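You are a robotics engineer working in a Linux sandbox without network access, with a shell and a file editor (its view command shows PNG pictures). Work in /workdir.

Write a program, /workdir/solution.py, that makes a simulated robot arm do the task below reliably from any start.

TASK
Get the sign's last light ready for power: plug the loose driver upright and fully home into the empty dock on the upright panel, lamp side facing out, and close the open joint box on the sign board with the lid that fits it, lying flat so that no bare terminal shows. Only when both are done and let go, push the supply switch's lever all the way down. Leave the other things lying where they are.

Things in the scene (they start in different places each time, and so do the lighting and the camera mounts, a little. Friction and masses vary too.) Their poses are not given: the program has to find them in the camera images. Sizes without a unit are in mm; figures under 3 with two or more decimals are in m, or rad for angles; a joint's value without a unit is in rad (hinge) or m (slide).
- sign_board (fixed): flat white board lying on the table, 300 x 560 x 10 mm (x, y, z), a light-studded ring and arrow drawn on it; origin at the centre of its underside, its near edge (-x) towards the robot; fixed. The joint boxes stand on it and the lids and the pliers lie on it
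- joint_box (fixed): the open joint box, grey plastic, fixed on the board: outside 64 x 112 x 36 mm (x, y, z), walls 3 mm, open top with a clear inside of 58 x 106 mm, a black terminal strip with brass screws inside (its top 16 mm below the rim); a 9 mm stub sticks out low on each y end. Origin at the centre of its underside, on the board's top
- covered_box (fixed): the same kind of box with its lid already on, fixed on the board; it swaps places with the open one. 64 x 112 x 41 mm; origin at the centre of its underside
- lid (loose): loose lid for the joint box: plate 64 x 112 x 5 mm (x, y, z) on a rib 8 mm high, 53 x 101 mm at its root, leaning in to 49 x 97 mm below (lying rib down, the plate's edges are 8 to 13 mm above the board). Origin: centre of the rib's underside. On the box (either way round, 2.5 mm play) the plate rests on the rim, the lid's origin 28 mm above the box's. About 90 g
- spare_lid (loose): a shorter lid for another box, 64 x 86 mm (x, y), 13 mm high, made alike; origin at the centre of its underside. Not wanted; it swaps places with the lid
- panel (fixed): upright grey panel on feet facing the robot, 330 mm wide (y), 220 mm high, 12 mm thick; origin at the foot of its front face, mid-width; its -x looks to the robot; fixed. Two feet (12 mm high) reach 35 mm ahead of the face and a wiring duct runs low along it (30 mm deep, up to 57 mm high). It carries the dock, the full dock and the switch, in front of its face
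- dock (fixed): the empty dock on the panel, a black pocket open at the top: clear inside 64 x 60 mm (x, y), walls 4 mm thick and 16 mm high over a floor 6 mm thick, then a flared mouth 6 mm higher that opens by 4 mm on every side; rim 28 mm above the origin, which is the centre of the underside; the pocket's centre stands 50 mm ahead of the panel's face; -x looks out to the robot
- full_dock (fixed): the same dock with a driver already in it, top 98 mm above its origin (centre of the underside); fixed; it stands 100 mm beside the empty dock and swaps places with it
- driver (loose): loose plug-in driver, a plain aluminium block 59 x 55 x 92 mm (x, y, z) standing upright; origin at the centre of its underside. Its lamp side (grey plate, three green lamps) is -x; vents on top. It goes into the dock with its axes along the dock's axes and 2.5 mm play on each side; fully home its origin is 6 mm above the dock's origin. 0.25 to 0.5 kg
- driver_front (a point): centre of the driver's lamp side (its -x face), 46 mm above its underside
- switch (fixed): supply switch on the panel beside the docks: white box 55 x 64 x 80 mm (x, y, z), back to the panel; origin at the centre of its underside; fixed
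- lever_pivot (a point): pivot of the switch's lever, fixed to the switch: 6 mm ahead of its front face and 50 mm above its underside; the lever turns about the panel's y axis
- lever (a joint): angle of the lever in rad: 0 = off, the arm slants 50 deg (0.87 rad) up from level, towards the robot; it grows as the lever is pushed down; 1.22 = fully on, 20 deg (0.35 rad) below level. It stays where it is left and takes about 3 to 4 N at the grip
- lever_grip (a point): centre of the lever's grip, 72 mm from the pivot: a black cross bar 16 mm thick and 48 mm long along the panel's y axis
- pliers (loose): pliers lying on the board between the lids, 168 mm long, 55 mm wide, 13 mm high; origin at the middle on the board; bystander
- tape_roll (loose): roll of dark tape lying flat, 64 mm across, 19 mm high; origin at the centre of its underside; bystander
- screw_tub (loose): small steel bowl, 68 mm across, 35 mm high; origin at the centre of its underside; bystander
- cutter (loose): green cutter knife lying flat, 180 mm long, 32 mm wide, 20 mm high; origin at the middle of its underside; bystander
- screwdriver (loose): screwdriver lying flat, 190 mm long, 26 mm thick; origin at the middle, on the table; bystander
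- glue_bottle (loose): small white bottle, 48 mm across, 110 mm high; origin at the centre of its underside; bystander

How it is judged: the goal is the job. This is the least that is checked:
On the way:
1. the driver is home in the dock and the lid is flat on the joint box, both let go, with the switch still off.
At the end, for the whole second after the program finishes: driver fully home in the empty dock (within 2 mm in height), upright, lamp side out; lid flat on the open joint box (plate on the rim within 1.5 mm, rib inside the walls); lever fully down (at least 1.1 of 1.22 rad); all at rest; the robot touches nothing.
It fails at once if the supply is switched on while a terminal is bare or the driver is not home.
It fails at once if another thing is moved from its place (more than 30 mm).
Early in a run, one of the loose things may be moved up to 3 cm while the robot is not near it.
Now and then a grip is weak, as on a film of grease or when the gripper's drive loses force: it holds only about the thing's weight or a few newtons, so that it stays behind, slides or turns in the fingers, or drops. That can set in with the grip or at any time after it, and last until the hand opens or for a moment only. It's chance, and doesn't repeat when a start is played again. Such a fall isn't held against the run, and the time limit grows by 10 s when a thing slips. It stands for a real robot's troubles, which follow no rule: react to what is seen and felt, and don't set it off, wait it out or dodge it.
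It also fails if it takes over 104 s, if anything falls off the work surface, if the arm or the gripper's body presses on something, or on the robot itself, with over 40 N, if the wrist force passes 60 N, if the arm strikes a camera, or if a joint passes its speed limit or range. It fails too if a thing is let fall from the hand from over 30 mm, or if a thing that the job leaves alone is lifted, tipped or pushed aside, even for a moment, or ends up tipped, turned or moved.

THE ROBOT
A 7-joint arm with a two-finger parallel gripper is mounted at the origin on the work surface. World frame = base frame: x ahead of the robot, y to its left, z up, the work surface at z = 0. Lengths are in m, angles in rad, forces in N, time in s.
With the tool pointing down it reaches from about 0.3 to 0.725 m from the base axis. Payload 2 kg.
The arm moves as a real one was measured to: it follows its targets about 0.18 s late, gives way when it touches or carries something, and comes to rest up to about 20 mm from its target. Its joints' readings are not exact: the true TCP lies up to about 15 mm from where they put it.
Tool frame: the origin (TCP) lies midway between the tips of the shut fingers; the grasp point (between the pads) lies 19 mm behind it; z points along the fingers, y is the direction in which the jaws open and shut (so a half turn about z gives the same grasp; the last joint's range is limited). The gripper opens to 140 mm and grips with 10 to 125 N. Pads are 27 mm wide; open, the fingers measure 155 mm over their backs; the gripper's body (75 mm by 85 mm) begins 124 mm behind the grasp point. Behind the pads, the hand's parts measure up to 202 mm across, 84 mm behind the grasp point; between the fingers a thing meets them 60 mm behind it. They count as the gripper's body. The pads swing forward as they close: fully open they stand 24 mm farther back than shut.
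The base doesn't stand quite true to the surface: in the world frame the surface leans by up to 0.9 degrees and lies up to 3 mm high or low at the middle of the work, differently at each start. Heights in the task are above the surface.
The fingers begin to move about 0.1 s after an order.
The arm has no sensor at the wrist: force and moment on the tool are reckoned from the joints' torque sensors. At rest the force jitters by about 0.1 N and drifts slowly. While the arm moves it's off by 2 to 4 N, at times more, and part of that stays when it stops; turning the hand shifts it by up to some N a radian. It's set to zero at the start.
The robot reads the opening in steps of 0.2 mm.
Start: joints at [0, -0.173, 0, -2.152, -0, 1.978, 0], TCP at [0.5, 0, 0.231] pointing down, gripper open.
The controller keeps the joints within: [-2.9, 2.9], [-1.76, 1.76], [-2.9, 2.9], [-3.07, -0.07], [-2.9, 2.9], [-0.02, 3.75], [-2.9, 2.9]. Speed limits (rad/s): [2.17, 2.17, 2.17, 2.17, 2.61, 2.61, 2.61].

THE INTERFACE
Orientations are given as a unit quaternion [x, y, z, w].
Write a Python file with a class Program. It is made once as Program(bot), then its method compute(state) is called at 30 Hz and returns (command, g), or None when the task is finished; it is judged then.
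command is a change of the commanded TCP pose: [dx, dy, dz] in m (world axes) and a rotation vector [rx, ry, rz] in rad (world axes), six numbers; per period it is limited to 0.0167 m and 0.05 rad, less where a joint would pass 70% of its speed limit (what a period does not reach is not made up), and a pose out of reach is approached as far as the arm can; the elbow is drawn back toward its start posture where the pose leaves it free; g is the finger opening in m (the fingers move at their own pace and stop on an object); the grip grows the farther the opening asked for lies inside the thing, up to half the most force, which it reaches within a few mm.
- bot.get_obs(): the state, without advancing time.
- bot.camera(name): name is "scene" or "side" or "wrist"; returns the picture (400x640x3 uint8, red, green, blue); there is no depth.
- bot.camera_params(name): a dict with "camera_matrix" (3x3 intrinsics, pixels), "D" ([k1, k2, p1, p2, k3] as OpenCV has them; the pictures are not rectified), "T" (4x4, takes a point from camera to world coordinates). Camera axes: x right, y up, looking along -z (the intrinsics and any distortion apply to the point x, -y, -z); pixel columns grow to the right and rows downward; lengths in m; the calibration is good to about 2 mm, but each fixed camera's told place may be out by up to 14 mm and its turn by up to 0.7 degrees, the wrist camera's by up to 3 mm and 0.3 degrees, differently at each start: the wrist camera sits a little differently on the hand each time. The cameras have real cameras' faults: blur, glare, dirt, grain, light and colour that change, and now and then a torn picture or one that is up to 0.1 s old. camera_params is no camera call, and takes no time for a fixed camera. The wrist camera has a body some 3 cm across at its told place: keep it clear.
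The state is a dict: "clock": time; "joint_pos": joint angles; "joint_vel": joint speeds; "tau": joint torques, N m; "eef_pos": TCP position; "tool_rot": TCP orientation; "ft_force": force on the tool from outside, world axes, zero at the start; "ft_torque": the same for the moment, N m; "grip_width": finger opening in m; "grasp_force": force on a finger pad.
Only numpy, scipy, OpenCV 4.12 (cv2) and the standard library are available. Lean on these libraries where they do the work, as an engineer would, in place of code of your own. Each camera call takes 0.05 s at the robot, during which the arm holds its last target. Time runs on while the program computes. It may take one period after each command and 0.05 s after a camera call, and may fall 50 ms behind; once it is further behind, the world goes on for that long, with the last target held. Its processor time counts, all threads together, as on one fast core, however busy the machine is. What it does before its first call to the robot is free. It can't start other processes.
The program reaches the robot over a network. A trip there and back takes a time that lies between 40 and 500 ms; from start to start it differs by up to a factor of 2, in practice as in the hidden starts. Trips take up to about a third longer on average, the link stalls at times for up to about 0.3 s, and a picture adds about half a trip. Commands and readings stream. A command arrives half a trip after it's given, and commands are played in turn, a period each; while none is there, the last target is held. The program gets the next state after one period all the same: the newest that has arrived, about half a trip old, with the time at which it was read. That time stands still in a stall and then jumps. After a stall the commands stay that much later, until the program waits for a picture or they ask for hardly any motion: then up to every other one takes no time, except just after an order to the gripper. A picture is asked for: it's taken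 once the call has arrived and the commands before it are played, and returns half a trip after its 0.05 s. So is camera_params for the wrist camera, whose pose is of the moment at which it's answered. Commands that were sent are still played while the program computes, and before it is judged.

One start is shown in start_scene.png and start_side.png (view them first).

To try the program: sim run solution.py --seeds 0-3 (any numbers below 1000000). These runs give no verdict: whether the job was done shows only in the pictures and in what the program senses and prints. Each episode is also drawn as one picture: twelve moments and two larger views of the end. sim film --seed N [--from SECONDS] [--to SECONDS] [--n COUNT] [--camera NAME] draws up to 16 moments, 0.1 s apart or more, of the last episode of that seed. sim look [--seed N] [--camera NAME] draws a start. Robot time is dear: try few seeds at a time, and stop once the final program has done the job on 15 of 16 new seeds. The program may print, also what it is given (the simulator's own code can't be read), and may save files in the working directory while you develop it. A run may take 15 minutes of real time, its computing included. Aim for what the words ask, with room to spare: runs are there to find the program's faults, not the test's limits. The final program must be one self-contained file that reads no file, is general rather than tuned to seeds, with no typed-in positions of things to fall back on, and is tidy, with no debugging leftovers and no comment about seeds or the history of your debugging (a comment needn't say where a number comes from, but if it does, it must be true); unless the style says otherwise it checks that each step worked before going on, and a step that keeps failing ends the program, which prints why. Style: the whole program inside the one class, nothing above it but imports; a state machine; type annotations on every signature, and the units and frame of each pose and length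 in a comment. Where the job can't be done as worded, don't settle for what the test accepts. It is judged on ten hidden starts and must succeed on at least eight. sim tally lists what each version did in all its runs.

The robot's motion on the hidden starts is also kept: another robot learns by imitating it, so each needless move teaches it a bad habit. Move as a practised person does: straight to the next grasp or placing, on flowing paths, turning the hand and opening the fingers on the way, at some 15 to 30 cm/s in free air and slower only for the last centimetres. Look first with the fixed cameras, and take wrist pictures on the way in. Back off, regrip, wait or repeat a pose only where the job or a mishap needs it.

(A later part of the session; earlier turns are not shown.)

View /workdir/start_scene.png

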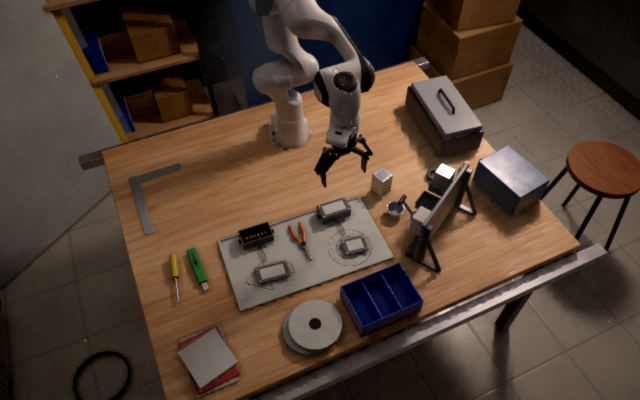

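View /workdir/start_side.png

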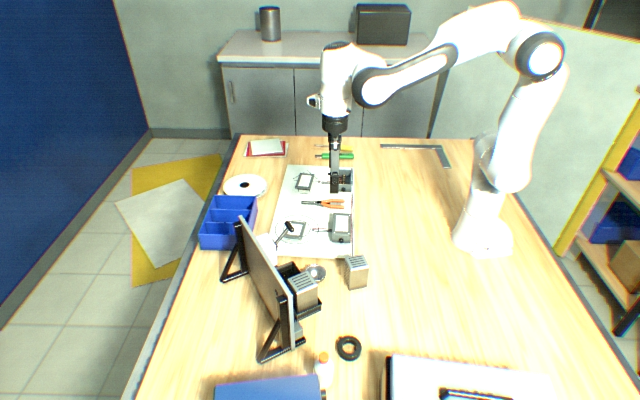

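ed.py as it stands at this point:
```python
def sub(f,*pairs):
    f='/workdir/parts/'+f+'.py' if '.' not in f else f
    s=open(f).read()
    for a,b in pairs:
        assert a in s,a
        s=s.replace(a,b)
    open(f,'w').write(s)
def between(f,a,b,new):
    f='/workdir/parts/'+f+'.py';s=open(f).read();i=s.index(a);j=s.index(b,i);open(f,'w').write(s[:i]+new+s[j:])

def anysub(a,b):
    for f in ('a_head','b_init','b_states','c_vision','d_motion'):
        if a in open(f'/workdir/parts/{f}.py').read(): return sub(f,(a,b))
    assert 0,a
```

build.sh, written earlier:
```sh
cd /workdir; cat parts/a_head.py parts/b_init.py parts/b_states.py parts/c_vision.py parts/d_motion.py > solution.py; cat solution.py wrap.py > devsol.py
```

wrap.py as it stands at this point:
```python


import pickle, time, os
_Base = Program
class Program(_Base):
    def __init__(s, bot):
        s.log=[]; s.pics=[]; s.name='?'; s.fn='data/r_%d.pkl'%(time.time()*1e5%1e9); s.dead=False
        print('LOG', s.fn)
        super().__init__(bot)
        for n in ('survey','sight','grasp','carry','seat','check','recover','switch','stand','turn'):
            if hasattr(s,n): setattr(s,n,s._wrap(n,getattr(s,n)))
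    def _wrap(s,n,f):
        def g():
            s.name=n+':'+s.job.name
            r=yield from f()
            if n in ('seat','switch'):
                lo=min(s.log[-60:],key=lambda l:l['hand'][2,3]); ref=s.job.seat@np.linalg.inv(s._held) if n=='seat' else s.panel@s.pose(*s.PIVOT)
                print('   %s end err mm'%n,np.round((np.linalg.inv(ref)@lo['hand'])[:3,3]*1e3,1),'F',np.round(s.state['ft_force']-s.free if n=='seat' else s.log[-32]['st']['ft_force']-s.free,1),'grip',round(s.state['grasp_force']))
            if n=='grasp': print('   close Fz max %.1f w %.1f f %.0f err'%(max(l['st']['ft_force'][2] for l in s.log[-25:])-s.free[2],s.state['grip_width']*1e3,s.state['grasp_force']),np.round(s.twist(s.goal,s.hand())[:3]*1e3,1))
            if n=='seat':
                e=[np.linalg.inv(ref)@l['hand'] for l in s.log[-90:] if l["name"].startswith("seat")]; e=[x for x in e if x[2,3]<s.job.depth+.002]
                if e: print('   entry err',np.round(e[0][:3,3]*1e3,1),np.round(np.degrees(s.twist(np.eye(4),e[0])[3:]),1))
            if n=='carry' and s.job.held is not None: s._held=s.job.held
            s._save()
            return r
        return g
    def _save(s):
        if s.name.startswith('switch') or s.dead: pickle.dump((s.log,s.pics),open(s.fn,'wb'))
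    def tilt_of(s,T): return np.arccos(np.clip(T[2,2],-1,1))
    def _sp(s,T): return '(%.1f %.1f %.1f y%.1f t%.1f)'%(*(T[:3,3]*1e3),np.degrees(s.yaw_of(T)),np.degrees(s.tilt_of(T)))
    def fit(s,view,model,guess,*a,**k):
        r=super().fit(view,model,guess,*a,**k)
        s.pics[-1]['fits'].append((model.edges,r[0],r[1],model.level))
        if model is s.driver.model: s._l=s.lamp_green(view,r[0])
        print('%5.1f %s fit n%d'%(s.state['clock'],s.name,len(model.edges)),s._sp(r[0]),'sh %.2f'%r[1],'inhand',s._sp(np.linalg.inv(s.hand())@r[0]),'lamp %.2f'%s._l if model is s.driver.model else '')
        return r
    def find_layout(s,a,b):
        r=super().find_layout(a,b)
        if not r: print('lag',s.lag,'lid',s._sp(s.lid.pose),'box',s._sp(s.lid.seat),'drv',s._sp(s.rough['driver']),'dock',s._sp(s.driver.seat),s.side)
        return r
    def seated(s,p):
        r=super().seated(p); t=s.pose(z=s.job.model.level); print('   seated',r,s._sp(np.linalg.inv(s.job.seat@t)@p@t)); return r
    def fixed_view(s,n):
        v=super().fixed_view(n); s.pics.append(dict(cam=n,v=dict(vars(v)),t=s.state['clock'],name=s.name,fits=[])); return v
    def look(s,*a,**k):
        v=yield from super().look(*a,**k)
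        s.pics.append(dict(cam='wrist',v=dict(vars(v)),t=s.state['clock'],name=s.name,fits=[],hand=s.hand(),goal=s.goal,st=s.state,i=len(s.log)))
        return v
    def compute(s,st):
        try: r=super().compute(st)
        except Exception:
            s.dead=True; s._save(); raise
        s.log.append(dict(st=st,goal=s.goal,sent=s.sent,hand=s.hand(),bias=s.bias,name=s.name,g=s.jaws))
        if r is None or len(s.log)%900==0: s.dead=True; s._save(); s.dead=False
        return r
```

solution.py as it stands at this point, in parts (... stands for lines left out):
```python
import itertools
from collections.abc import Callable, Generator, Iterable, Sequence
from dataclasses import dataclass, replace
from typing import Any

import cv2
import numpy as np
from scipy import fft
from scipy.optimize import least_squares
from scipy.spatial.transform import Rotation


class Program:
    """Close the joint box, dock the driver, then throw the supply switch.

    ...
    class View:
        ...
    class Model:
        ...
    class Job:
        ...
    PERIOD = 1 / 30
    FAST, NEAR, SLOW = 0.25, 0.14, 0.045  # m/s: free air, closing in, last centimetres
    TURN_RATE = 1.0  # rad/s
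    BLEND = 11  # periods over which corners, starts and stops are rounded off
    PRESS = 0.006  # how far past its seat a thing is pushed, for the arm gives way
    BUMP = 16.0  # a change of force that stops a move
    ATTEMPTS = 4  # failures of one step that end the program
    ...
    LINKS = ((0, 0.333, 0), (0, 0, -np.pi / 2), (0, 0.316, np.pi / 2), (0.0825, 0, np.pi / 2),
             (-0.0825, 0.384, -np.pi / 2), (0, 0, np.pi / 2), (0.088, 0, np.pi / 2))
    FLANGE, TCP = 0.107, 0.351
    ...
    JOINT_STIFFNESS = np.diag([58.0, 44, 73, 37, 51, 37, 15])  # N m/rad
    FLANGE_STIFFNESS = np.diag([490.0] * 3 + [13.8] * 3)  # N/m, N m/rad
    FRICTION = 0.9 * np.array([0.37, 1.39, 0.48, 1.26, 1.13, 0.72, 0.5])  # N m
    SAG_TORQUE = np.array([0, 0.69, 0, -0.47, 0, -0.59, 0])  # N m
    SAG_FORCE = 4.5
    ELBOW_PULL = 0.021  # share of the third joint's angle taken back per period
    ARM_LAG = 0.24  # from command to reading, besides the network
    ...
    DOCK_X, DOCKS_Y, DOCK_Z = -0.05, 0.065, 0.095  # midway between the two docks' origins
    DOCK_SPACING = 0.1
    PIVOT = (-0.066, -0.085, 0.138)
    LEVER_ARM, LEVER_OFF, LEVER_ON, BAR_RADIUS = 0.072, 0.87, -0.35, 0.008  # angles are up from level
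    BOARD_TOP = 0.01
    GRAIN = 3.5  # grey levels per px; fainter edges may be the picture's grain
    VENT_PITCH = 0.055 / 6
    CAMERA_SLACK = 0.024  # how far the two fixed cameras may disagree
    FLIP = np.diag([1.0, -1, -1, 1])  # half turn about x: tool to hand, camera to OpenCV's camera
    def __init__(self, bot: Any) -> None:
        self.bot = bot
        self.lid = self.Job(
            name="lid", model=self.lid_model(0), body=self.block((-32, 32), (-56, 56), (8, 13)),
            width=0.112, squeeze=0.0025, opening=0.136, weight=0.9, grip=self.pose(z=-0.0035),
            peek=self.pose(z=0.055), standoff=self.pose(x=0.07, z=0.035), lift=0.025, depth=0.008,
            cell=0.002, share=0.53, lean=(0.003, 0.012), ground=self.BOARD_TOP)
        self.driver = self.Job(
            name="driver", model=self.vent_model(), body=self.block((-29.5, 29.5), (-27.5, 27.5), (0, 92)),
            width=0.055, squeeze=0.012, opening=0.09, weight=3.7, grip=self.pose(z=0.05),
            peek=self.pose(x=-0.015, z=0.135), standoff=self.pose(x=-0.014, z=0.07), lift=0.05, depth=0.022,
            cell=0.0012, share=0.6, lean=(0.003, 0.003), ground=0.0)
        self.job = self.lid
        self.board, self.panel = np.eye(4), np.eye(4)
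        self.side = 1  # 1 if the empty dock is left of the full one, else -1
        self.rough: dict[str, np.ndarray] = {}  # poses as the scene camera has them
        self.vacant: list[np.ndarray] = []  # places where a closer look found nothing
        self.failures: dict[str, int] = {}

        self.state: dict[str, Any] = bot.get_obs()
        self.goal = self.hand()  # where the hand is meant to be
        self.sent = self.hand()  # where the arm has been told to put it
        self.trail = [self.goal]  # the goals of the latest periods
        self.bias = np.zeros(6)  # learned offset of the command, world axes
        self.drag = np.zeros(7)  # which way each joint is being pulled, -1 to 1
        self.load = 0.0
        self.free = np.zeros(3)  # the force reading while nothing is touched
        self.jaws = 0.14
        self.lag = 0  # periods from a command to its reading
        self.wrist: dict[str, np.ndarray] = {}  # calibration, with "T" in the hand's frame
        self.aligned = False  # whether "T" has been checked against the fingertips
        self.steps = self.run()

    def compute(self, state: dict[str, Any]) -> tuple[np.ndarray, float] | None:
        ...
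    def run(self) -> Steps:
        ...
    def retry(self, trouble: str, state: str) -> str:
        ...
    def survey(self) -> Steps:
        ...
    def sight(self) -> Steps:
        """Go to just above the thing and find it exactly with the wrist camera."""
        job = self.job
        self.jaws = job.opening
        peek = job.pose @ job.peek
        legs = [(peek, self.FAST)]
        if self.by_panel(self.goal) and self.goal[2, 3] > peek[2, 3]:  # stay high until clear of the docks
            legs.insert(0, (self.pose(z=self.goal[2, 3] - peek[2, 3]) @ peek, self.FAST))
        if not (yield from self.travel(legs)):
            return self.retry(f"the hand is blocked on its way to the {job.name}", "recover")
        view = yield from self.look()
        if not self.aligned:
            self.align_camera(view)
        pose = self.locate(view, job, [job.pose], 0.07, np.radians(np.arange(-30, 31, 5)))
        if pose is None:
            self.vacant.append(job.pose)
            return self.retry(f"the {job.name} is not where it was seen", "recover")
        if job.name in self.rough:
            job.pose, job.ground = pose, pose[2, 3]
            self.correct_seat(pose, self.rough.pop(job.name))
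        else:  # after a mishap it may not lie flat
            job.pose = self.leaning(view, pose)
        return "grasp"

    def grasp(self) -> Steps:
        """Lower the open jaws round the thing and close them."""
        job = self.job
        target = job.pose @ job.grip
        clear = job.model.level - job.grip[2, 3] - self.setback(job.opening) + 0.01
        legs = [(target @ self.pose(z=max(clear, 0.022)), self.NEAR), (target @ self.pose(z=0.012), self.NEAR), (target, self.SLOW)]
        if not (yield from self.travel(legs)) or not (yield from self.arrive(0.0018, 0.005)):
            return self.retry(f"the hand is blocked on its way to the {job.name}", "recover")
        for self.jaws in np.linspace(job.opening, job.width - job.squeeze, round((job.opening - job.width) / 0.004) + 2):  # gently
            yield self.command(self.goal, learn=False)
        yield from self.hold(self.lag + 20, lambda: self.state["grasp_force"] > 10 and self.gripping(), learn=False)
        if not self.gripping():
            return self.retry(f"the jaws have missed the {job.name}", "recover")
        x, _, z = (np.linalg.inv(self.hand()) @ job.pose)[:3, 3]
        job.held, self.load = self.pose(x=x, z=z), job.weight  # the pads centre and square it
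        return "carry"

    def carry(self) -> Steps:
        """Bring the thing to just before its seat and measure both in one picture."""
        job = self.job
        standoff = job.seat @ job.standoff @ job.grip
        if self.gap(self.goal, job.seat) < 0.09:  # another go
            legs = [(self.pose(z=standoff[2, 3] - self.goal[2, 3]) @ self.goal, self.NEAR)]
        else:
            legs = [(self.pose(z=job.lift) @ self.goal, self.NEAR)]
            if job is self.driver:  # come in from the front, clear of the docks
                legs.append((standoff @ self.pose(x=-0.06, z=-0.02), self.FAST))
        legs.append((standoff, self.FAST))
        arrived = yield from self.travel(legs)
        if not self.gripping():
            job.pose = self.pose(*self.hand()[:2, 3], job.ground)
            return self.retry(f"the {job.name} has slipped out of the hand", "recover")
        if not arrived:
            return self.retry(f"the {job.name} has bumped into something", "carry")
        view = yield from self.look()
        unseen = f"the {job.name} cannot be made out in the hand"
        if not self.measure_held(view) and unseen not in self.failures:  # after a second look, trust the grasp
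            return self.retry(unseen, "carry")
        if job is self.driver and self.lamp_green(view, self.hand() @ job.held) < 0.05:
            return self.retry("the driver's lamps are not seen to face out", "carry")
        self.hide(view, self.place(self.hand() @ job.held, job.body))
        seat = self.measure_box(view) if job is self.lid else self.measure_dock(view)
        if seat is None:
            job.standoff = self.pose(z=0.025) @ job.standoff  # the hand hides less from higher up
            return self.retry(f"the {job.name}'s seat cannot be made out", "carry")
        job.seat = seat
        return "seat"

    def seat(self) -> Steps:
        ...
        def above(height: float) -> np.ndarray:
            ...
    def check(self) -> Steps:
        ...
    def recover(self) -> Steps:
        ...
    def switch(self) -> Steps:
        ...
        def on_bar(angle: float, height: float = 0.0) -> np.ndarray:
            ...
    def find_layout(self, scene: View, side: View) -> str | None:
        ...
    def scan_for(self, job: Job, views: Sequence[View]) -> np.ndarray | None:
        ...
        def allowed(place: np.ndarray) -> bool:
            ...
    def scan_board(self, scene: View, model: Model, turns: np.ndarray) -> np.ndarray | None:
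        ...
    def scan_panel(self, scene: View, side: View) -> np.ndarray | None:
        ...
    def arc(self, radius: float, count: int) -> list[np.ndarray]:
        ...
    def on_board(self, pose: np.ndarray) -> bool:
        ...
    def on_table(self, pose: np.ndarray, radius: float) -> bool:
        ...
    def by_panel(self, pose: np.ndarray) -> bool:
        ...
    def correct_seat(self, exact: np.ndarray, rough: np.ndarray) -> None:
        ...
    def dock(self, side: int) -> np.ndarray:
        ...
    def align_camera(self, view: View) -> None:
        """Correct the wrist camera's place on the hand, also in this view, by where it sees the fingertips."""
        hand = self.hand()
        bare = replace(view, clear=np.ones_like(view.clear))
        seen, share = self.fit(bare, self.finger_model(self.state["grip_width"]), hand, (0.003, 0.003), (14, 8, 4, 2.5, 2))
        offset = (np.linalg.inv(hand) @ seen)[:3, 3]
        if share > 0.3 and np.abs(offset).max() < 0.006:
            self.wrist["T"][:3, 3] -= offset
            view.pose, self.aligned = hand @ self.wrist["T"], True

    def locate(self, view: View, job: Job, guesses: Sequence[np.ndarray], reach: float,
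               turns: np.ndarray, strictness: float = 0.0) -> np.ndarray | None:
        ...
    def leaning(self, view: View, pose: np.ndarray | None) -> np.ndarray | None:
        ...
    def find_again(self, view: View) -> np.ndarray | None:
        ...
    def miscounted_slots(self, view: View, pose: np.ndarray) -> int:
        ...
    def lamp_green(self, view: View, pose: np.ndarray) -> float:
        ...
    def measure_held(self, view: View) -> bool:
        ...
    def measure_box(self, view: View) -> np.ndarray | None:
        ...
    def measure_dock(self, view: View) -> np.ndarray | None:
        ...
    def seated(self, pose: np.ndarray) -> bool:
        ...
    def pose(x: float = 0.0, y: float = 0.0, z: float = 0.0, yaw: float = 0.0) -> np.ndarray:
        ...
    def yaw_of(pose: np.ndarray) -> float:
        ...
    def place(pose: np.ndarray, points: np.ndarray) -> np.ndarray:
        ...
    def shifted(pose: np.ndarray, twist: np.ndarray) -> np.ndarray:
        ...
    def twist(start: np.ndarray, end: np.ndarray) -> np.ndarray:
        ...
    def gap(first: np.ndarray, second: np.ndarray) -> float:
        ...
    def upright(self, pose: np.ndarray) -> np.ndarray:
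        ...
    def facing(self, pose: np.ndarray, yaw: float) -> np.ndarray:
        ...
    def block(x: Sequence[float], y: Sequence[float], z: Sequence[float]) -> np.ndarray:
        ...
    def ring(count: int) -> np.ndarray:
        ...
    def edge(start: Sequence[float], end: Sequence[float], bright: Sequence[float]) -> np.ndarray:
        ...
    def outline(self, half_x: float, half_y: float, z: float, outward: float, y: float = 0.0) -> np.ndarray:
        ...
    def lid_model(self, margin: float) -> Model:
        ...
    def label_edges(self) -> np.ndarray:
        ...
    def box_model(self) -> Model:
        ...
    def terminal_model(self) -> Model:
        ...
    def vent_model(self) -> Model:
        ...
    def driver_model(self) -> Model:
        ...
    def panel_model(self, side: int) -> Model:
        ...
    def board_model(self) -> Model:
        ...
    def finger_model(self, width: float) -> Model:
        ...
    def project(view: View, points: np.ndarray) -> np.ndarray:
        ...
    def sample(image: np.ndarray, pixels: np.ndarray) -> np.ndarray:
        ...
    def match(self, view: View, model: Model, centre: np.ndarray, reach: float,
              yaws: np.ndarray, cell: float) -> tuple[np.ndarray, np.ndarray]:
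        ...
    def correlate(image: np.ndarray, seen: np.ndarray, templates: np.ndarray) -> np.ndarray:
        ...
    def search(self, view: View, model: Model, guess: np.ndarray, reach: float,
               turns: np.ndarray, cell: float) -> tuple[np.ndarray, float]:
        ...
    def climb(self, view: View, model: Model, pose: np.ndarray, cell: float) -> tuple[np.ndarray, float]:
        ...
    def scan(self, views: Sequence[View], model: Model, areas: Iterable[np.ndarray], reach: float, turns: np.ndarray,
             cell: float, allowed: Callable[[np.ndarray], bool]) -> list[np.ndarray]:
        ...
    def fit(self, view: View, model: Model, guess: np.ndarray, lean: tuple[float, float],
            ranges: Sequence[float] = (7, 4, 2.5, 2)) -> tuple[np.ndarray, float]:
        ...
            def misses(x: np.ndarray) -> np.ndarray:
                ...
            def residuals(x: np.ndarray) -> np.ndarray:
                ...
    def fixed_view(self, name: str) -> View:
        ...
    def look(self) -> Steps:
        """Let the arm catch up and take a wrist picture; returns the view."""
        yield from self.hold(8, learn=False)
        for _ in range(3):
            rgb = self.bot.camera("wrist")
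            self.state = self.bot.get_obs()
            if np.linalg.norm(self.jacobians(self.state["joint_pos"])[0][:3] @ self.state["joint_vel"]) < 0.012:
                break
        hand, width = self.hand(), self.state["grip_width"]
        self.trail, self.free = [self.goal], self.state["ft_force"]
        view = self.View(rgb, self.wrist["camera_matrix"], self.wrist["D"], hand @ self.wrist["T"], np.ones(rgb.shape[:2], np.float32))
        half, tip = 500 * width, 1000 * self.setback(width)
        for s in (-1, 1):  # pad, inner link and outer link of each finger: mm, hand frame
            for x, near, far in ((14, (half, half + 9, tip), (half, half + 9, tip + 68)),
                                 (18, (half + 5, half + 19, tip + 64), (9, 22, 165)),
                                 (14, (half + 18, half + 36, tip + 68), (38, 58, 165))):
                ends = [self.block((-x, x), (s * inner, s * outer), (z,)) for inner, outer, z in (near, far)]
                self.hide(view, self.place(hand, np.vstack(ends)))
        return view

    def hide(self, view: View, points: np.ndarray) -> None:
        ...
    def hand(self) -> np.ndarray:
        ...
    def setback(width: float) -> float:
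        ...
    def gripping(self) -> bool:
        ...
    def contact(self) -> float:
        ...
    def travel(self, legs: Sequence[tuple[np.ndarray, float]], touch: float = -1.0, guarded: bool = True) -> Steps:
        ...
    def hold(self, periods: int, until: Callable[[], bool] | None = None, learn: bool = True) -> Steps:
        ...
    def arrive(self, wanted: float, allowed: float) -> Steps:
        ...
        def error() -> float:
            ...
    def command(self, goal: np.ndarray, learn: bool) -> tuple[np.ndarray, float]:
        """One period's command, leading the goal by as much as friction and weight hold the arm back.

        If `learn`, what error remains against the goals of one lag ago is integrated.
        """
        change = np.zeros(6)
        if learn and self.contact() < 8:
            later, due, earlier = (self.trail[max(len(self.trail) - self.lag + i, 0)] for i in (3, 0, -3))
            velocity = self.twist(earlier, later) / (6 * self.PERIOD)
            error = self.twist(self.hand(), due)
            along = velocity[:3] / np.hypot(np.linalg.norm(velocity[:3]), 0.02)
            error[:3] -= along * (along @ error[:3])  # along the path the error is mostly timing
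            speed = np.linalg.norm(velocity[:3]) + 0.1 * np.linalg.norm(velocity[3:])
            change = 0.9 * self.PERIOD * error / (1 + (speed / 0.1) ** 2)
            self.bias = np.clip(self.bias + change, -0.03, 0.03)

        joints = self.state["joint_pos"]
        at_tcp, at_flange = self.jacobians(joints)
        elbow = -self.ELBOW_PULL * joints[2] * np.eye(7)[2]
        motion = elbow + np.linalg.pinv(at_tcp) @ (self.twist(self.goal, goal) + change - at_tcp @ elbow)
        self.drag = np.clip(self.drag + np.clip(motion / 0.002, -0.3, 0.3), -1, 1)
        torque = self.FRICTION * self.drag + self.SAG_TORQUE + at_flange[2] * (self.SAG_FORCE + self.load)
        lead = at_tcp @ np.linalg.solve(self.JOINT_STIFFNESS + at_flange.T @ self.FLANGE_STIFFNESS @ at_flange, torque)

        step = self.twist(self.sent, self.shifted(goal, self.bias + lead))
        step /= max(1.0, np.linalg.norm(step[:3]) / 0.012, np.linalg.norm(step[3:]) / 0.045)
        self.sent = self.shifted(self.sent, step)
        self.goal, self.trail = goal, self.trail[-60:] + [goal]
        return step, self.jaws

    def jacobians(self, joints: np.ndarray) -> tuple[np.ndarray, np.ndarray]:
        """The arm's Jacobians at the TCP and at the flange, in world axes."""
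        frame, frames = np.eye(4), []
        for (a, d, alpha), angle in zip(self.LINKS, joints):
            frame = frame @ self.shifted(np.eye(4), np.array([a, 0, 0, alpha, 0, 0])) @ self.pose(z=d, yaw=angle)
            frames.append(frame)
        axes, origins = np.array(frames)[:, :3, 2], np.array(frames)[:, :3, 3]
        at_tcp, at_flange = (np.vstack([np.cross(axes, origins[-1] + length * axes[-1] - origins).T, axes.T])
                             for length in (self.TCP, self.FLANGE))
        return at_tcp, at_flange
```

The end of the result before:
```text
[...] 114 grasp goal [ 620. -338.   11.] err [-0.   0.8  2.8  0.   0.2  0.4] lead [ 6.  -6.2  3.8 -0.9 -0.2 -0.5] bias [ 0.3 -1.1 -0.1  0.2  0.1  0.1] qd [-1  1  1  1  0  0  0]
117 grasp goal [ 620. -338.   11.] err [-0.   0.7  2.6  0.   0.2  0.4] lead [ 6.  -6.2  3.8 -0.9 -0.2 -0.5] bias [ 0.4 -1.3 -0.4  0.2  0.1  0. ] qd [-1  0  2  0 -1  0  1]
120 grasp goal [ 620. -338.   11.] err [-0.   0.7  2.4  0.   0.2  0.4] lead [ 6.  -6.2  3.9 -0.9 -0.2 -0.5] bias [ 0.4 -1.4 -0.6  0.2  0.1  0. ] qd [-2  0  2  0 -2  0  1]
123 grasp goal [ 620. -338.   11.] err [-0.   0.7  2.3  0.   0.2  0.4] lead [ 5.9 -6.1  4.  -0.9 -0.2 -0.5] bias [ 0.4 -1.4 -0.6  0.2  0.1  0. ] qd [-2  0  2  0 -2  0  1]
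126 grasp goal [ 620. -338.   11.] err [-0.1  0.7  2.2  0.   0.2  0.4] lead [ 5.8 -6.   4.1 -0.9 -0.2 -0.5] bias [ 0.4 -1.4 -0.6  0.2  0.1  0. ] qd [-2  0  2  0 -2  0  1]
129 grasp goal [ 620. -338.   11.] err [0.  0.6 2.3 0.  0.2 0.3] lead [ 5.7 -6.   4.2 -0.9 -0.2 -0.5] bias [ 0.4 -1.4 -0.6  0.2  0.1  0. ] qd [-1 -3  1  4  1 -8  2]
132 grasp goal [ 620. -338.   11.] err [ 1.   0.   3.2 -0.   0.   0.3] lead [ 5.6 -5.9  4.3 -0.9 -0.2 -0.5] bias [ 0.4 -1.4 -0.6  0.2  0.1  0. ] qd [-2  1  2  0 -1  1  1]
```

```bash
cd /workdir && cat > e7.py <<'E'
from ed import *
anysub("from scipy.optimize import least_squares","from scipy.optimize import least_squares, lsq_linear")
anysub('''        self.trail, self.free = [self.goal], self.state["ft_force"]
''','''        self.rebase()
''')
anysub('''        torque = self.FRICTION * self.drag + self.SAG_TORQUE + at_flange[2] * (self.SAG_FORCE + self.load)
        lead = at_tcp @ np.linalg.solve(self.JOINT_STIFFNESS + at_flange.T @ self.FLANGE_STIFFNESS @ at_flange, torque)

        step = self.twist(self.sent, self.shifted(goal, self.bias + lead))
''','''        sag, friction = self.give(at_tcp, at_flange)

        step = self.twist(self.sent, self.shifted(goal, self.bias + sag + friction @ self.drag))
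''')
anysub('''    def jacobians(''','''    def rebase(self) -> None:
        """Go on from where the resting arm has stuck; what friction cannot explain of that is bias."""
        sag, friction = self.give(*self.jacobians(self.state["joint_pos"]))
        self.goal, self.free = self.hand(), self.state["ft_force"]
        self.trail = [self.goal]
        lead = self.twist(self.goal, self.sent) - self.bias - sag
        scale = np.array([1e3, 1e3, 1e3, 200, 200, 200])
        self.drag = lsq_linear(np.vstack([scale[:, None] * friction, 0.5 * np.eye(7)]),
                               np.concatenate([scale * lead, 0.5 * self.drag]), (-1, 1), method="bvls").x
        self.bias += lead - friction @ self.drag

    def give(self, at_tcp: np.ndarray, at_flange: np.ndarray) -> tuple[np.ndarray, np.ndarray]:
        """How far the TCP stays behind its target for weight (6), and for each joint's friction (6x7)."""
        compliance = at_tcp @ np.linalg.inv(self.JOINT_STIFFNESS + at_flange.T @ self.FLANGE_STIFFNESS @ at_flange)
        return compliance @ (self.SAG_TORQUE + at_flange[2] * (self.SAG_FORCE + self.load)), compliance * self.FRICTION

    def jacobians(''')
anysub("grip=self.pose(z=-0.0035)","grip=self.pose(z=-0.006)")
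anysub('''        if not self.gripping():
            return self.retry(f"the jaws have missed''','''        if not self.gripping():
            job.grip = self.pose(z=-0.002) @ job.grip  # deeper next time
            return self.retry(f"the jaws have missed''')
anysub('''        seen, share = self.fit(bare, self.finger_model(self.state["grip_width"]), hand, (0.003, 0.003), (14, 8, 4, 2.5, 2))
        offset = (np.linalg.inv(hand) @ seen)[:3, 3]
        if share > 0.3 and np.abs(offset).max() < 0.006:
            self.wrist["T"][:3, 3] -= offset
            view.pose, self.aligned = hand @ self.wrist["T"], True
''','''        model, options = self.finger_model(self.state["grip_width"]), []
        for y, reach in ((0.0, 14), (0.0, 8), (-0.003, 8), (0.003, 8)):
            seen, share = self.fit(bare, model, hand @ self.pose(y=y), (0.003, 0.003), (reach, 7, 4, 2.5, 2))
            offset = (np.linalg.inv(hand) @ seen)[:3, 3]
            if share > 0.3 and np.all(np.abs(offset) < (0.0035, 0.0055, 0.003)):
                options.append((share, offset))
        if options:
            self.wrist["T"][:3, 3] -= max(options, key=lambda option: option[0])[1]
            view.pose, self.aligned = hand @ self.wrist["T"], True
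''')
anysub("        if not self.aligned:\n","        if job is self.lid and not self.aligned:\n")
E
python3 e7.py; python3 - <<'E'
from ed import *
sub('/workdir/wrap.py',("        print('%5.1f %s fit n%d'","        if len(model.edges)!=62 and (r[1]>.5 or len(model.edges)==276): print('%5.1f %s fit n%d'"),("    def seated(","""    def align_camera(s,v):
        t=s.wrist['T'][:3,3].copy();super().align_camera(v);print('   camera',np.round((t-s.wrist['T'][:3,3])*1e3,1))
    def rebase(s):
        e=s.twist(s.goal,s.hand());super().rebase();print('   rebase err',np.round(e[:3]*1e3,1),'bias',np.round(s.bias[:3]*1e3,1),np.round(np.degrees(s.bias[3:]),1))
    def seated("""))
E
sh build.sh
mk(){ (cat devsol.py; echo "FAULTS=$2"; cat fault.py) > $1; }
mk fa.py "{'box':(0,0.007),'seat:driver':(1,8)}"; sim run fa.py --seeds 15; sim run devsol.py --seeds 17-18
```

```text
seed 15: ran (44.66 s, 2.72 s of it while the program computed)
  peaks (forces smoothed over 0.04 s; joint_speed as a share of its limit): {'wrist_N': 16.53, 'joint_speed': 0.51}
  printed:
    LOG data/r_221261485.pkl
    lag 10 lid (615.0 -350.0 10.0 y-6.0 t0.0) box (464.0 -18.0 38.0 y-2.0 t0.0) drv (442.6 200.8 0.0 y16.0 t0.0) dock (583.4 381.2 101.0 y26.2 t0.0) 1
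       rebase err [ 2.3 -0.1  0.3] bias [-0.1 -0.4 -0.4] [0.3 0.  0. ]
       camera [-0.6 -4.3  1.7]
      3.2 sight:lid fit n224 (616.1 -365.2 8.9 y-7.0 t0.6) sh 0.74 inhand (0.3 -14.7 -56.4 y-0.9 t0.8) 
       close Fz max 2.7 w 110.4 f 26 err [ 2.4 -0.4  3.6]
       rebase err [-0.5  1.3  0.9] bias [-1.5 -1.8 -1.4] [ 0.1 -0.  -0.2]
      7.8 carry:lid fit n224 (531.8 -26.7 70.2 y-2.2 t0.2) sh 0.77 inhand (-2.5 -0.1 4.1 y-0.2 t0.9) 
      7.8 carry:lid fit n276 (468.3 -27.9 13.4 y-3.1 t0.7) sh 0.65 inhand (-65.2 -3.7 -53.5 y-1.1 t1.4) 
    FAULT box
       seat end err mm [ 0.1 -1.5 -1.2] F [-1.  -0.9  2.5] grip 5
       entry err [-1.5 -1.3  9.6] [ 0.2 -0.2  0.1]
       rebase err [-0.9 -2.   3.7] bias [-1.5 -1.  -0.8] [-0.   0.2 -0.2]
     11.1 check:lid fit n224 (469.6 -23.7 41.7 y-4.2 t0.4) sh 0.66 inhand (1.6 -0.6 -58.4 y-1.3 t1.6) 
     11.1 check:lid fit n224 (469.6 -23.7 41.8 y-4.2 t0.4) sh 0.66 inhand (1.6 -0.6 -58.3 y-1.3 t1.6) 
     11.1 check:lid fit n76 (469.5 -23.4 43.2 y-3.1 t3.9) sh 1.00 inhand (1.5 -0.3 -56.9 y-0.3 t4.0) 
       seated False (1.2 -3.4 1.8 y-0.1 t3.9)
       rebase err [-0.  -0.4  0. ] bias [-1.5 -0.9 -0.8] [-0.1  0.2 -0.1]
     11.6 check:lid fit n224 (469.7 -23.7 42.0 y-4.2 t0.4) sh 0.68 inhand (1.7 -0.2 -58.1 y-1.2 t1.6) 
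     11.6 check:lid fit n224 (469.7 -23.7 42.0 y-4.2 t0.4) sh 0.66 inhand (1.7 -0.2 -58.1 y-1.2 t1.6) 
     11.6 check:lid fit n76 (469.6 -23.4 43.4 y-3.0 t4.1) sh 1.00 inhand (1.6 0.1 -56.7 y-0.1 t4.2) 
       seated False (1.3 -3.5 2.0 y0.1 t4.2)
    11.6 s: the lid does not lie in its seat (1 of 4)
       rebase err [ 0.4 -1.1  0.6] bias [-1.5 -0.8 -0.8] [-0.1  0.2 -0.1]
     12.6 recover:lid fit n224 (469.5 -24.4 41.2 y-4.0 t0.2) sh 0.64 inhand (0.8 -2.1 -75.8 y-1.2 t0.4) 
     12.6 recover:lid fit n224 (469.5 -24.4 41.2 y-4.0 t0.2) sh 0.64 inhand (0.8 -2.1 -75.8 y-1.2 t0.4) 
     12.6 recover:lid fit n224 (470.3 -24.5 43.7 y-3.9 t6.8) sh 0.75 inhand (1.6 -2.2 -73.3 y-1.1 t6.7) 
     12.6 recover:lid fit n76 (469.5 -24.0 42.9 y-3.1 t3.8) sh 1.00 inhand (0.7 -1.8 -74.1 y-0.3 t3.9) 
       seated False (1.1 -3.9 1.5 y-0.0 t3.7)
       rebase err [-1.6 -1.9 -0.6] bias [-1.2 -0.6 -1.1] [ 0.1 -0.1  0.2]
     13.6 sight:lid fit n224 (469.5 -23.4 42.3 y-3.1 t3.6) sh 0.79 inhand (1.8 2.9 -55.1 y0.4 t1.7) 
     13.6 sight:lid fit n76 (469.5 -23.5 43.4 y-3.0 t3.8) sh 1.00 inhand (1.8 2.9 -54.1 y0.5 t0.6) 
       close Fz max 10.7 w 110.4 f 23 err [-1.5 -4.2 -0.2]
       rebase err [ 0.5  3.5 -2.1] bias [-0.1  0.  -0.4] [-0.2  0.2 -0.2]
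     16.4 carry:lid fit n224 (539.1 -21.3 70.7 y-1.7 t0.4) sh 0.85 inhand (0.7 -0.3 1.6 y0.8 t0.7) 
     16.4 carry:lid fit n276 (468.8 -27.3 12.7 y-3.1 t1.4) sh 0.65 inhand (-70.1 -9.6 -55.3 y-0.6 t0.6) 
       seat end err mm [-0.1  2.1 -0.1] F [ 0.6 -0.7  8.7] grip 26
       entry err [-0.1  2.2  9.7] [-0.1 -0.   0. ]
       rebase err [2.6 0.5 4.8] bias [-0.6 -1.  -0.3] [-0.1  0.2 -0.2]
     19.7 check:lid fit n224 (468.1 -26.9 39.1 y-4.2 t0.8) sh 0.76 inhand (-3.0 -0.3 -61.3 y-0.7 t1.0) 
     19.7 check:lid fit n76 (468.2 -26.9 39.4 y-4.4 t1.7) sh 1.00 inhand (-2.9 -0.3 -61.0 y-0.9 t0.4) 
       seated True (0.1 0.4 -1.3 y-1.3 t0.5)
       rebase err [0.3 0.2 0.6] bias [-0.5 -0.7 -0.5] [-0.3  0.2 -0.2]
     21.9 sight:driver fit n160 (465.0 209.4 4.7 y13.4 t0.2) sh 1.00 inhand (12.8 2.9 -130.8 y-2.0 t0.3) lamp 0.10
       close Fz max 2.6 w 53.6 f 63 err [0.8 0.5 0.5]
       rebase err [ 1.1  0.2 -2.4] bias [-0.8 -0.  -0.4] [-0.3  0.3  0.2]
    25.7 s: the driver cannot be made out in the hand (1 of 4)
       rebase err [0.3 0.5 0.8] bias [-0.7 -0.5 -1.1] [-0.2  0.4  0.3]
     27.0 carry:driver fit n160 (633.2 278.1 105.3 y25.1 t0.3) sh 1.00 inhand (14.6 -108.3 -121.3 y-0.9 t0.3) lamp 0.18
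    FAULT loosen seat:driver 26.8
    28.5 s: the driver has slipped out of the hand (1 of 4)
       seat end err mm [-4.3  1.9 55.7] F [-5.7 -2.4 14.8] grip 6
       rebase err [-0.6  0.1  4.4] bias [-1.3 -0.7 -1.8] [-0.2  0.4  0.3]
       rebase err [-0.1  0.1 -0. ] bias [-1.3 -0.7 -1.8] [-0.2  0.4  0.3]
    30.3 s: the driver does not lie in its seat (1 of 4)
       rebase err [-0.9 -0.6 -1.3] bias [-1.2 -0.5 -1.4] [-0.3  0.5  0.3]
     31.2 recover:driver fit n160 (624.0 385.4 98.6 y25.0 t0.1) sh 0.57 inhand (39.1 1.1 -160.4 y-0.1 t0.2) lamp 0.09
     31.2 recover:driver fit n160 (611.2 379.5 98.7 y25.5 t8.2) sh 0.58 inhand (25.1 1.2 -160.4 y0.4 t7.9) lamp 0.16
     31.2 recover:driver fit n160 (632.1 389.3 100.8 y25.3 t7.9) sh 0.61 inhand (48.1 1.1 -158.2 y0.2 t8.2) lamp 0.01
     31.2 recover:driver fit n160 (616.8 390.2 100.0 y26.1 t4.6) sh 0.67 inhand (34.6 8.5 -159.1 y1.0 t4.5) lamp 0.16
     31.2 recover:driver fit n160 (626.8 378.6 100.7 y24.3 t4.5) sh 0.57 inhand (38.7 -6.3 -158.3 y-0.8 t4.6) lamp 0.09
       seated False (-84.0 244.9 -105.5 y52.9 t0.0)
       rebase err [-0.6  0.  -3.1] bias [-1.6 -0.7 -1.8] [-0.1  0.   0.2]
    34.2 s: the driver is not where it was seen (1 of 4)
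       rebase err [-1.9 -1.5 -0.1] bias [-1.1 -0.2 -1.2] [-0.3  0.2  0.2]
       seated False (-145.6 276.0 -105.5 y52.9 t0.0)
       rebase err [-0.3 -0.1  1. ] bias [-1.2 -0.9 -1.5] [ 0.  -0.   0.2]
    37.0 s: the driver is not where it was seen (2 of 4)
       rebase err [-0.7 -1.6 -0.5] bias [-1.  -0.1 -0.7] [-0.3  0.1  0.2]
       seated False (-295.4 270.1 -105.5 y22.9 t0.0)
       rebase err [-0.7 -0.6  2. ] bias [-0.9 -0.7 -1.3] [ 0.1  0.  -0.3]
    40.2 s: the driver is not where it was seen (3 of 4)
       rebase err [ 0.5 -1.2 -0.5] bias [-0.9  0.  -0.8] [-0.1  0.2  0.2]
       seated False (-254.4 333.7 -105.5 y22.9 t0.0)
       rebase err [ 1.2  4.  -2.1] bias [-1.1 -0.1 -1. ] [-0.2  0.1 -0. ]
    43.2 s: the driver is not where it was seen (4 of 4)
    Gave up.
seed 15 drawn, picture: /workdir/pics/film_34_15.png
1 run
seed 17: ran (30.1 s, 0.38 s of it while the program computed)
  peaks (forces smoothed over 0.04 s; joint_speed as a share of its limit): {'wrist_N': 14.58, 'joint_speed': 0.53}
  printed:
    LOG data/r_237384124.pkl
    lag 10 lid (632.0 -331.0 10.0 y2.0 t0.0) box (464.0 -46.0 38.0 y0.0 t0.0) drv (400.6 287.6 0.0 y16.0 t0.0) dock (631.6 285.3 101.0 y26.5 t0.0) -1
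       rebase err [1.6 0.3 0.4] bias [-0.1 -0.3 -0.4] [0.2 0.  0. ]
       camera [-2.2 -1.8  1.9]
      3.0 sight:lid fit n224 (626.4 -337.9 13.6 y0.8 t0.0) sh 0.78 inhand (-7.4 -6.6 -51.8 y-1.0 t0.3) 
       close Fz max 3.8 w 110.4 f 27 err [0.3 1.  0. ]
    5.2 s: the lid has slipped out of the hand (1 of 4)
       rebase err [ 0.6  1.2 -0.2] bias [ 0.  -1.  -0.3] [ 0.1  0.1 -0.1]
      6.7 recover:lid fit n224 (627.2 -336.3 13.0 y1.0 t0.3) sh 0.78 inhand (-1.6 -2.5 -75.3 y0.9 t0.3) 
      6.7 recover:lid fit n76 (627.1 -336.4 13.8 y0.9 t0.9) sh 1.00 inhand (-1.7 -2.6 -74.5 y0.8 t0.9) 
       seated False (165.7 -286.8 -27.8 y0.9 t0.9)
       rebase err [-0.1  0.6 -0.2] bias [-0.3 -1.  -0.6] [ 0.  -0.1 -0.1]
      7.6 sight:lid fit n224 (626.7 -336.6 13.0 y0.9 t0.5) sh 0.78 inhand (-0.0 -0.9 -55.6 y0.5 t0.6) 
      7.6 sight:lid fit n76 (626.7 -336.6 13.4 y0.9 t0.8) sh 1.00 inhand (-0.1 -1.0 -55.3 y0.4 t0.6) 
       close Fz max 0.6 w 110.4 f 27 err [-0.8  0.1 -0.3]
       rebase err [-0.7  0.8  1.6] bias [-1.1 -1.8 -0.6] [ 0.1 -0.1 -0.1]
     11.5 carry:lid fit n224 (531.8 -48.6 78.7 y-0.1 t0.4) sh 1.00 inhand (1.3 0.1 6.7 y-0.2 t0.4) 
     11.5 carry:lid fit n276 (460.8 -44.4 16.6 y-1.4 t0.9) sh 0.76 inhand (-69.7 4.4 -55.4 y-1.5 t0.9) 
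       seat end err mm [-1.  -1.1  2. ] F [-3.6 -0.9  8.2] grip 33
       entry err [-1.4 -1.4  9.6] [-0.1 -0.2 -0.2]
       rebase err [ 1.8 -2.   4.8] bias [-1.1 -1.  -0. ] [-0.   0.2 -0. ]
     14.8 check:lid fit n224 (458.4 -46.8 44.7 y-1.6 t2.4) sh 0.77 inhand (-4.3 -0.4 -59.6 y-0.2 t1.0) 
     14.8 check:lid fit n76 (458.6 -46.9 42.3 y-1.6 t0.6) sh 1.00 inhand (-4.2 -0.5 -62.0 y-0.3 t0.9) 
       seated True (-1.6 -2.5 -2.3 y-0.2 t0.5)
       rebase err [ 0.2 -0.8  0.7] bias [-1.2 -0.6 -0.7] [-0.3  0.2 -0.2]
     17.4 sight:driver fit n160 (407.0 272.7 8.9 y11.8 t0.4) sh 1.00 inhand (24.3 -3.1 -126.8 y-0.4 t0.3) lamp 0.26
       close Fz max 5.6 w 54.1 f 38 err [ 0.1  0.8 -0. ]
       rebase err [ 0.   1.  -4.7] bias [-0.6  0.3  0.3] [-0.3  0.5 -0.2]
     21.2 carry:driver fit n160 (624.7 280.1 176.0 y25.3 t0.5) sh 1.00 inhand (-0.8 0.2 -49.2 y-0.4 t0.4) lamp 0.32
     21.2 carry:driver fit n160 (589.1 370.9 105.8 y26.7 t0.3) sh 1.00 inhand (6.6 97.3 -119.6 y1.0 t0.4) lamp 0.18
       seat end err mm [0.8 0.8 1.8] F [-2.9  0.8  6.5] grip 64
       entry err [ 0.9  1.2 23.4] [ 0.2  0.6 -0.5]
       rebase err [-0.3  1.1  5.4] bias [-0.2 -0.3 -0.2] [-0.1  0.4  0. ]
     24.7 check:driver fit n160 (634.9 281.1 107.7 y26.3 t0.3) sh 1.00 inhand (15.6 -1.7 -140.5 y-0.3 t0.4) lamp 0.21
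       seated True (0.1 -0.7 -0.1 y-0.4 t0.3)
       switch end err mm [-72.3  -1.7 -15.7] F [-5.  -0.3 12.2] grip 0
    Done: the box is closed, the driver is home and the supply is on.
seed 18: ran (25.98 s, 1.25 s of it while the program computed)
  peaks (forces smoothed over 0.04 s; joint_speed as a share of its limit): {'wrist_N': 13.0, 'joint_speed': 0.38}
  printed:
    LOG data/r_237380679.pkl
    lag 12 lid (620.0 -302.0 10.0 y6.0 t0.0) box (480.0 -14.0 38.0 y-2.0 t0.0) drv (424.6 239.8 0.0 y22.0 t0.0) dock (630.5 293.9 101.0 y29.3 t0.0) -1
       rebase err [ 5.4 -1.6 -0.4] bias [-0.  -0.2 -0.3] [0.2 0.  0. ]
       camera [ 1.4 -1.   1.7]
      3.8 sight:lid fit n224 (611.0 -319.5 16.8 y5.3 t1.0) sh 0.77 inhand (-16.4 -13.8 -47.8 y-0.5 t1.7) 
       close Fz max 0.8 w 110.9 f 20 err [-0.1  1.4 -0.5]
       rebase err [-0.1  2.6  1.8] bias [-1.2 -1.9 -0.8] [ 0.2 -0.2 -0.1]
      7.8 carry:lid fit n224 (546.6 -22.5 80.9 y-1.7 t0.4) sh 0.81 inhand (0.6 -0.0 6.5 y0.1 t1.2) 
      7.8 carry:lid fit n276 (467.3 -27.6 16.2 y-3.2 t1.1) sh 0.62 inhand (-77.4 -7.4 -59.4 y-1.4 t2.0) 
       seat end err mm [-0.8  0.5  1.9] F [-2.7  0.2  8. ] grip 33
       entry err [-1.4  0.7  9.8] [ 0.2 -0.2 -0.1]
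       rebase err [ 2.3 -1.5  5.1] bias [-1.4 -1.4 -0.3] [-0.   0.2 -0. ]
     11.3 check:lid fit n224 (465.9 -28.6 43.3 y-3.3 t1.6) sh 0.66 inhand (-3.9 -0.1 -60.9 y0.1 t0.2) 
     11.3 check:lid fit n224 (465.9 -28.6 43.3 y-3.3 t1.6) sh 0.64 inhand (-3.9 -0.1 -60.9 y0.1 t0.2) 
     11.3 check:lid fit n76 (466.0 -28.6 42.7 y-3.3 t1.3) sh 1.00 inhand (-3.8 -0.1 -61.5 y0.1 t0.5) 
       seated True (-0.8 -1.3 -1.5 y-0.2 t0.2)
       rebase err [-0.7 -0.5  0.1] bias [-1.2 -1.1 -0.3] [-0.2  0.3  0. ]
    13.7 s: the driver is not where it was seen (1 of 4)
       rebase err [-0.9 -0.8  0.9] bias [-1.1 -0.8 -0.8] [-0.4  0.3 -0.3]
     14.9 recover:driver fit n160 (411.7 260.4 2.8 y27.4 t0.1) sh 0.70 inhand (1.3 4.6 -153.1 y-5.8 t0.3) lamp 0.16
       seated False (-274.9 343.9 -101.0 y46.7 t0.0)
       rebase err [ 0.1 -0.1 -0.1] bias [-1.3 -0.8 -1. ] [-0.4  0.  -0.2]
    17.9 s: the driver is not where it was seen (2 of 4)
       rebase err [-0.8 -1.1  0.1] bias [-1.3 -0.7 -1. ] [-0.5 -0.  -0.3]
       seated False (-103.6 359.1 -101.0 y48.7 t0.0)
       rebase err [ 0.2  0.5 -2.2] bias [-1.4 -0.6 -1. ] [-0.4  0.2  0.3]
    21.5 s: the driver is not where it was seen (3 of 4)
       rebase err [-1.3 -1.2  0.4] bias [-1.3 -0.6 -1. ] [-0.4  0.2  0.3]
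       seated False (-75.9 292.0 -101.0 y28.7 t0.0)
       rebase err [ 2.2 -2.   0.5] bias [-2.4 -0.2 -1.3] [-0.1 -0.2 -0.2]
    24.6 s: the driver is not where it was seen (4 of 4)
    Gave up.
seed 17 drawn, picture: /workdir/pics/film_36_17.png
seed 18 drawn, picture: /workdir/pics/film_36_18.png
2 run
```

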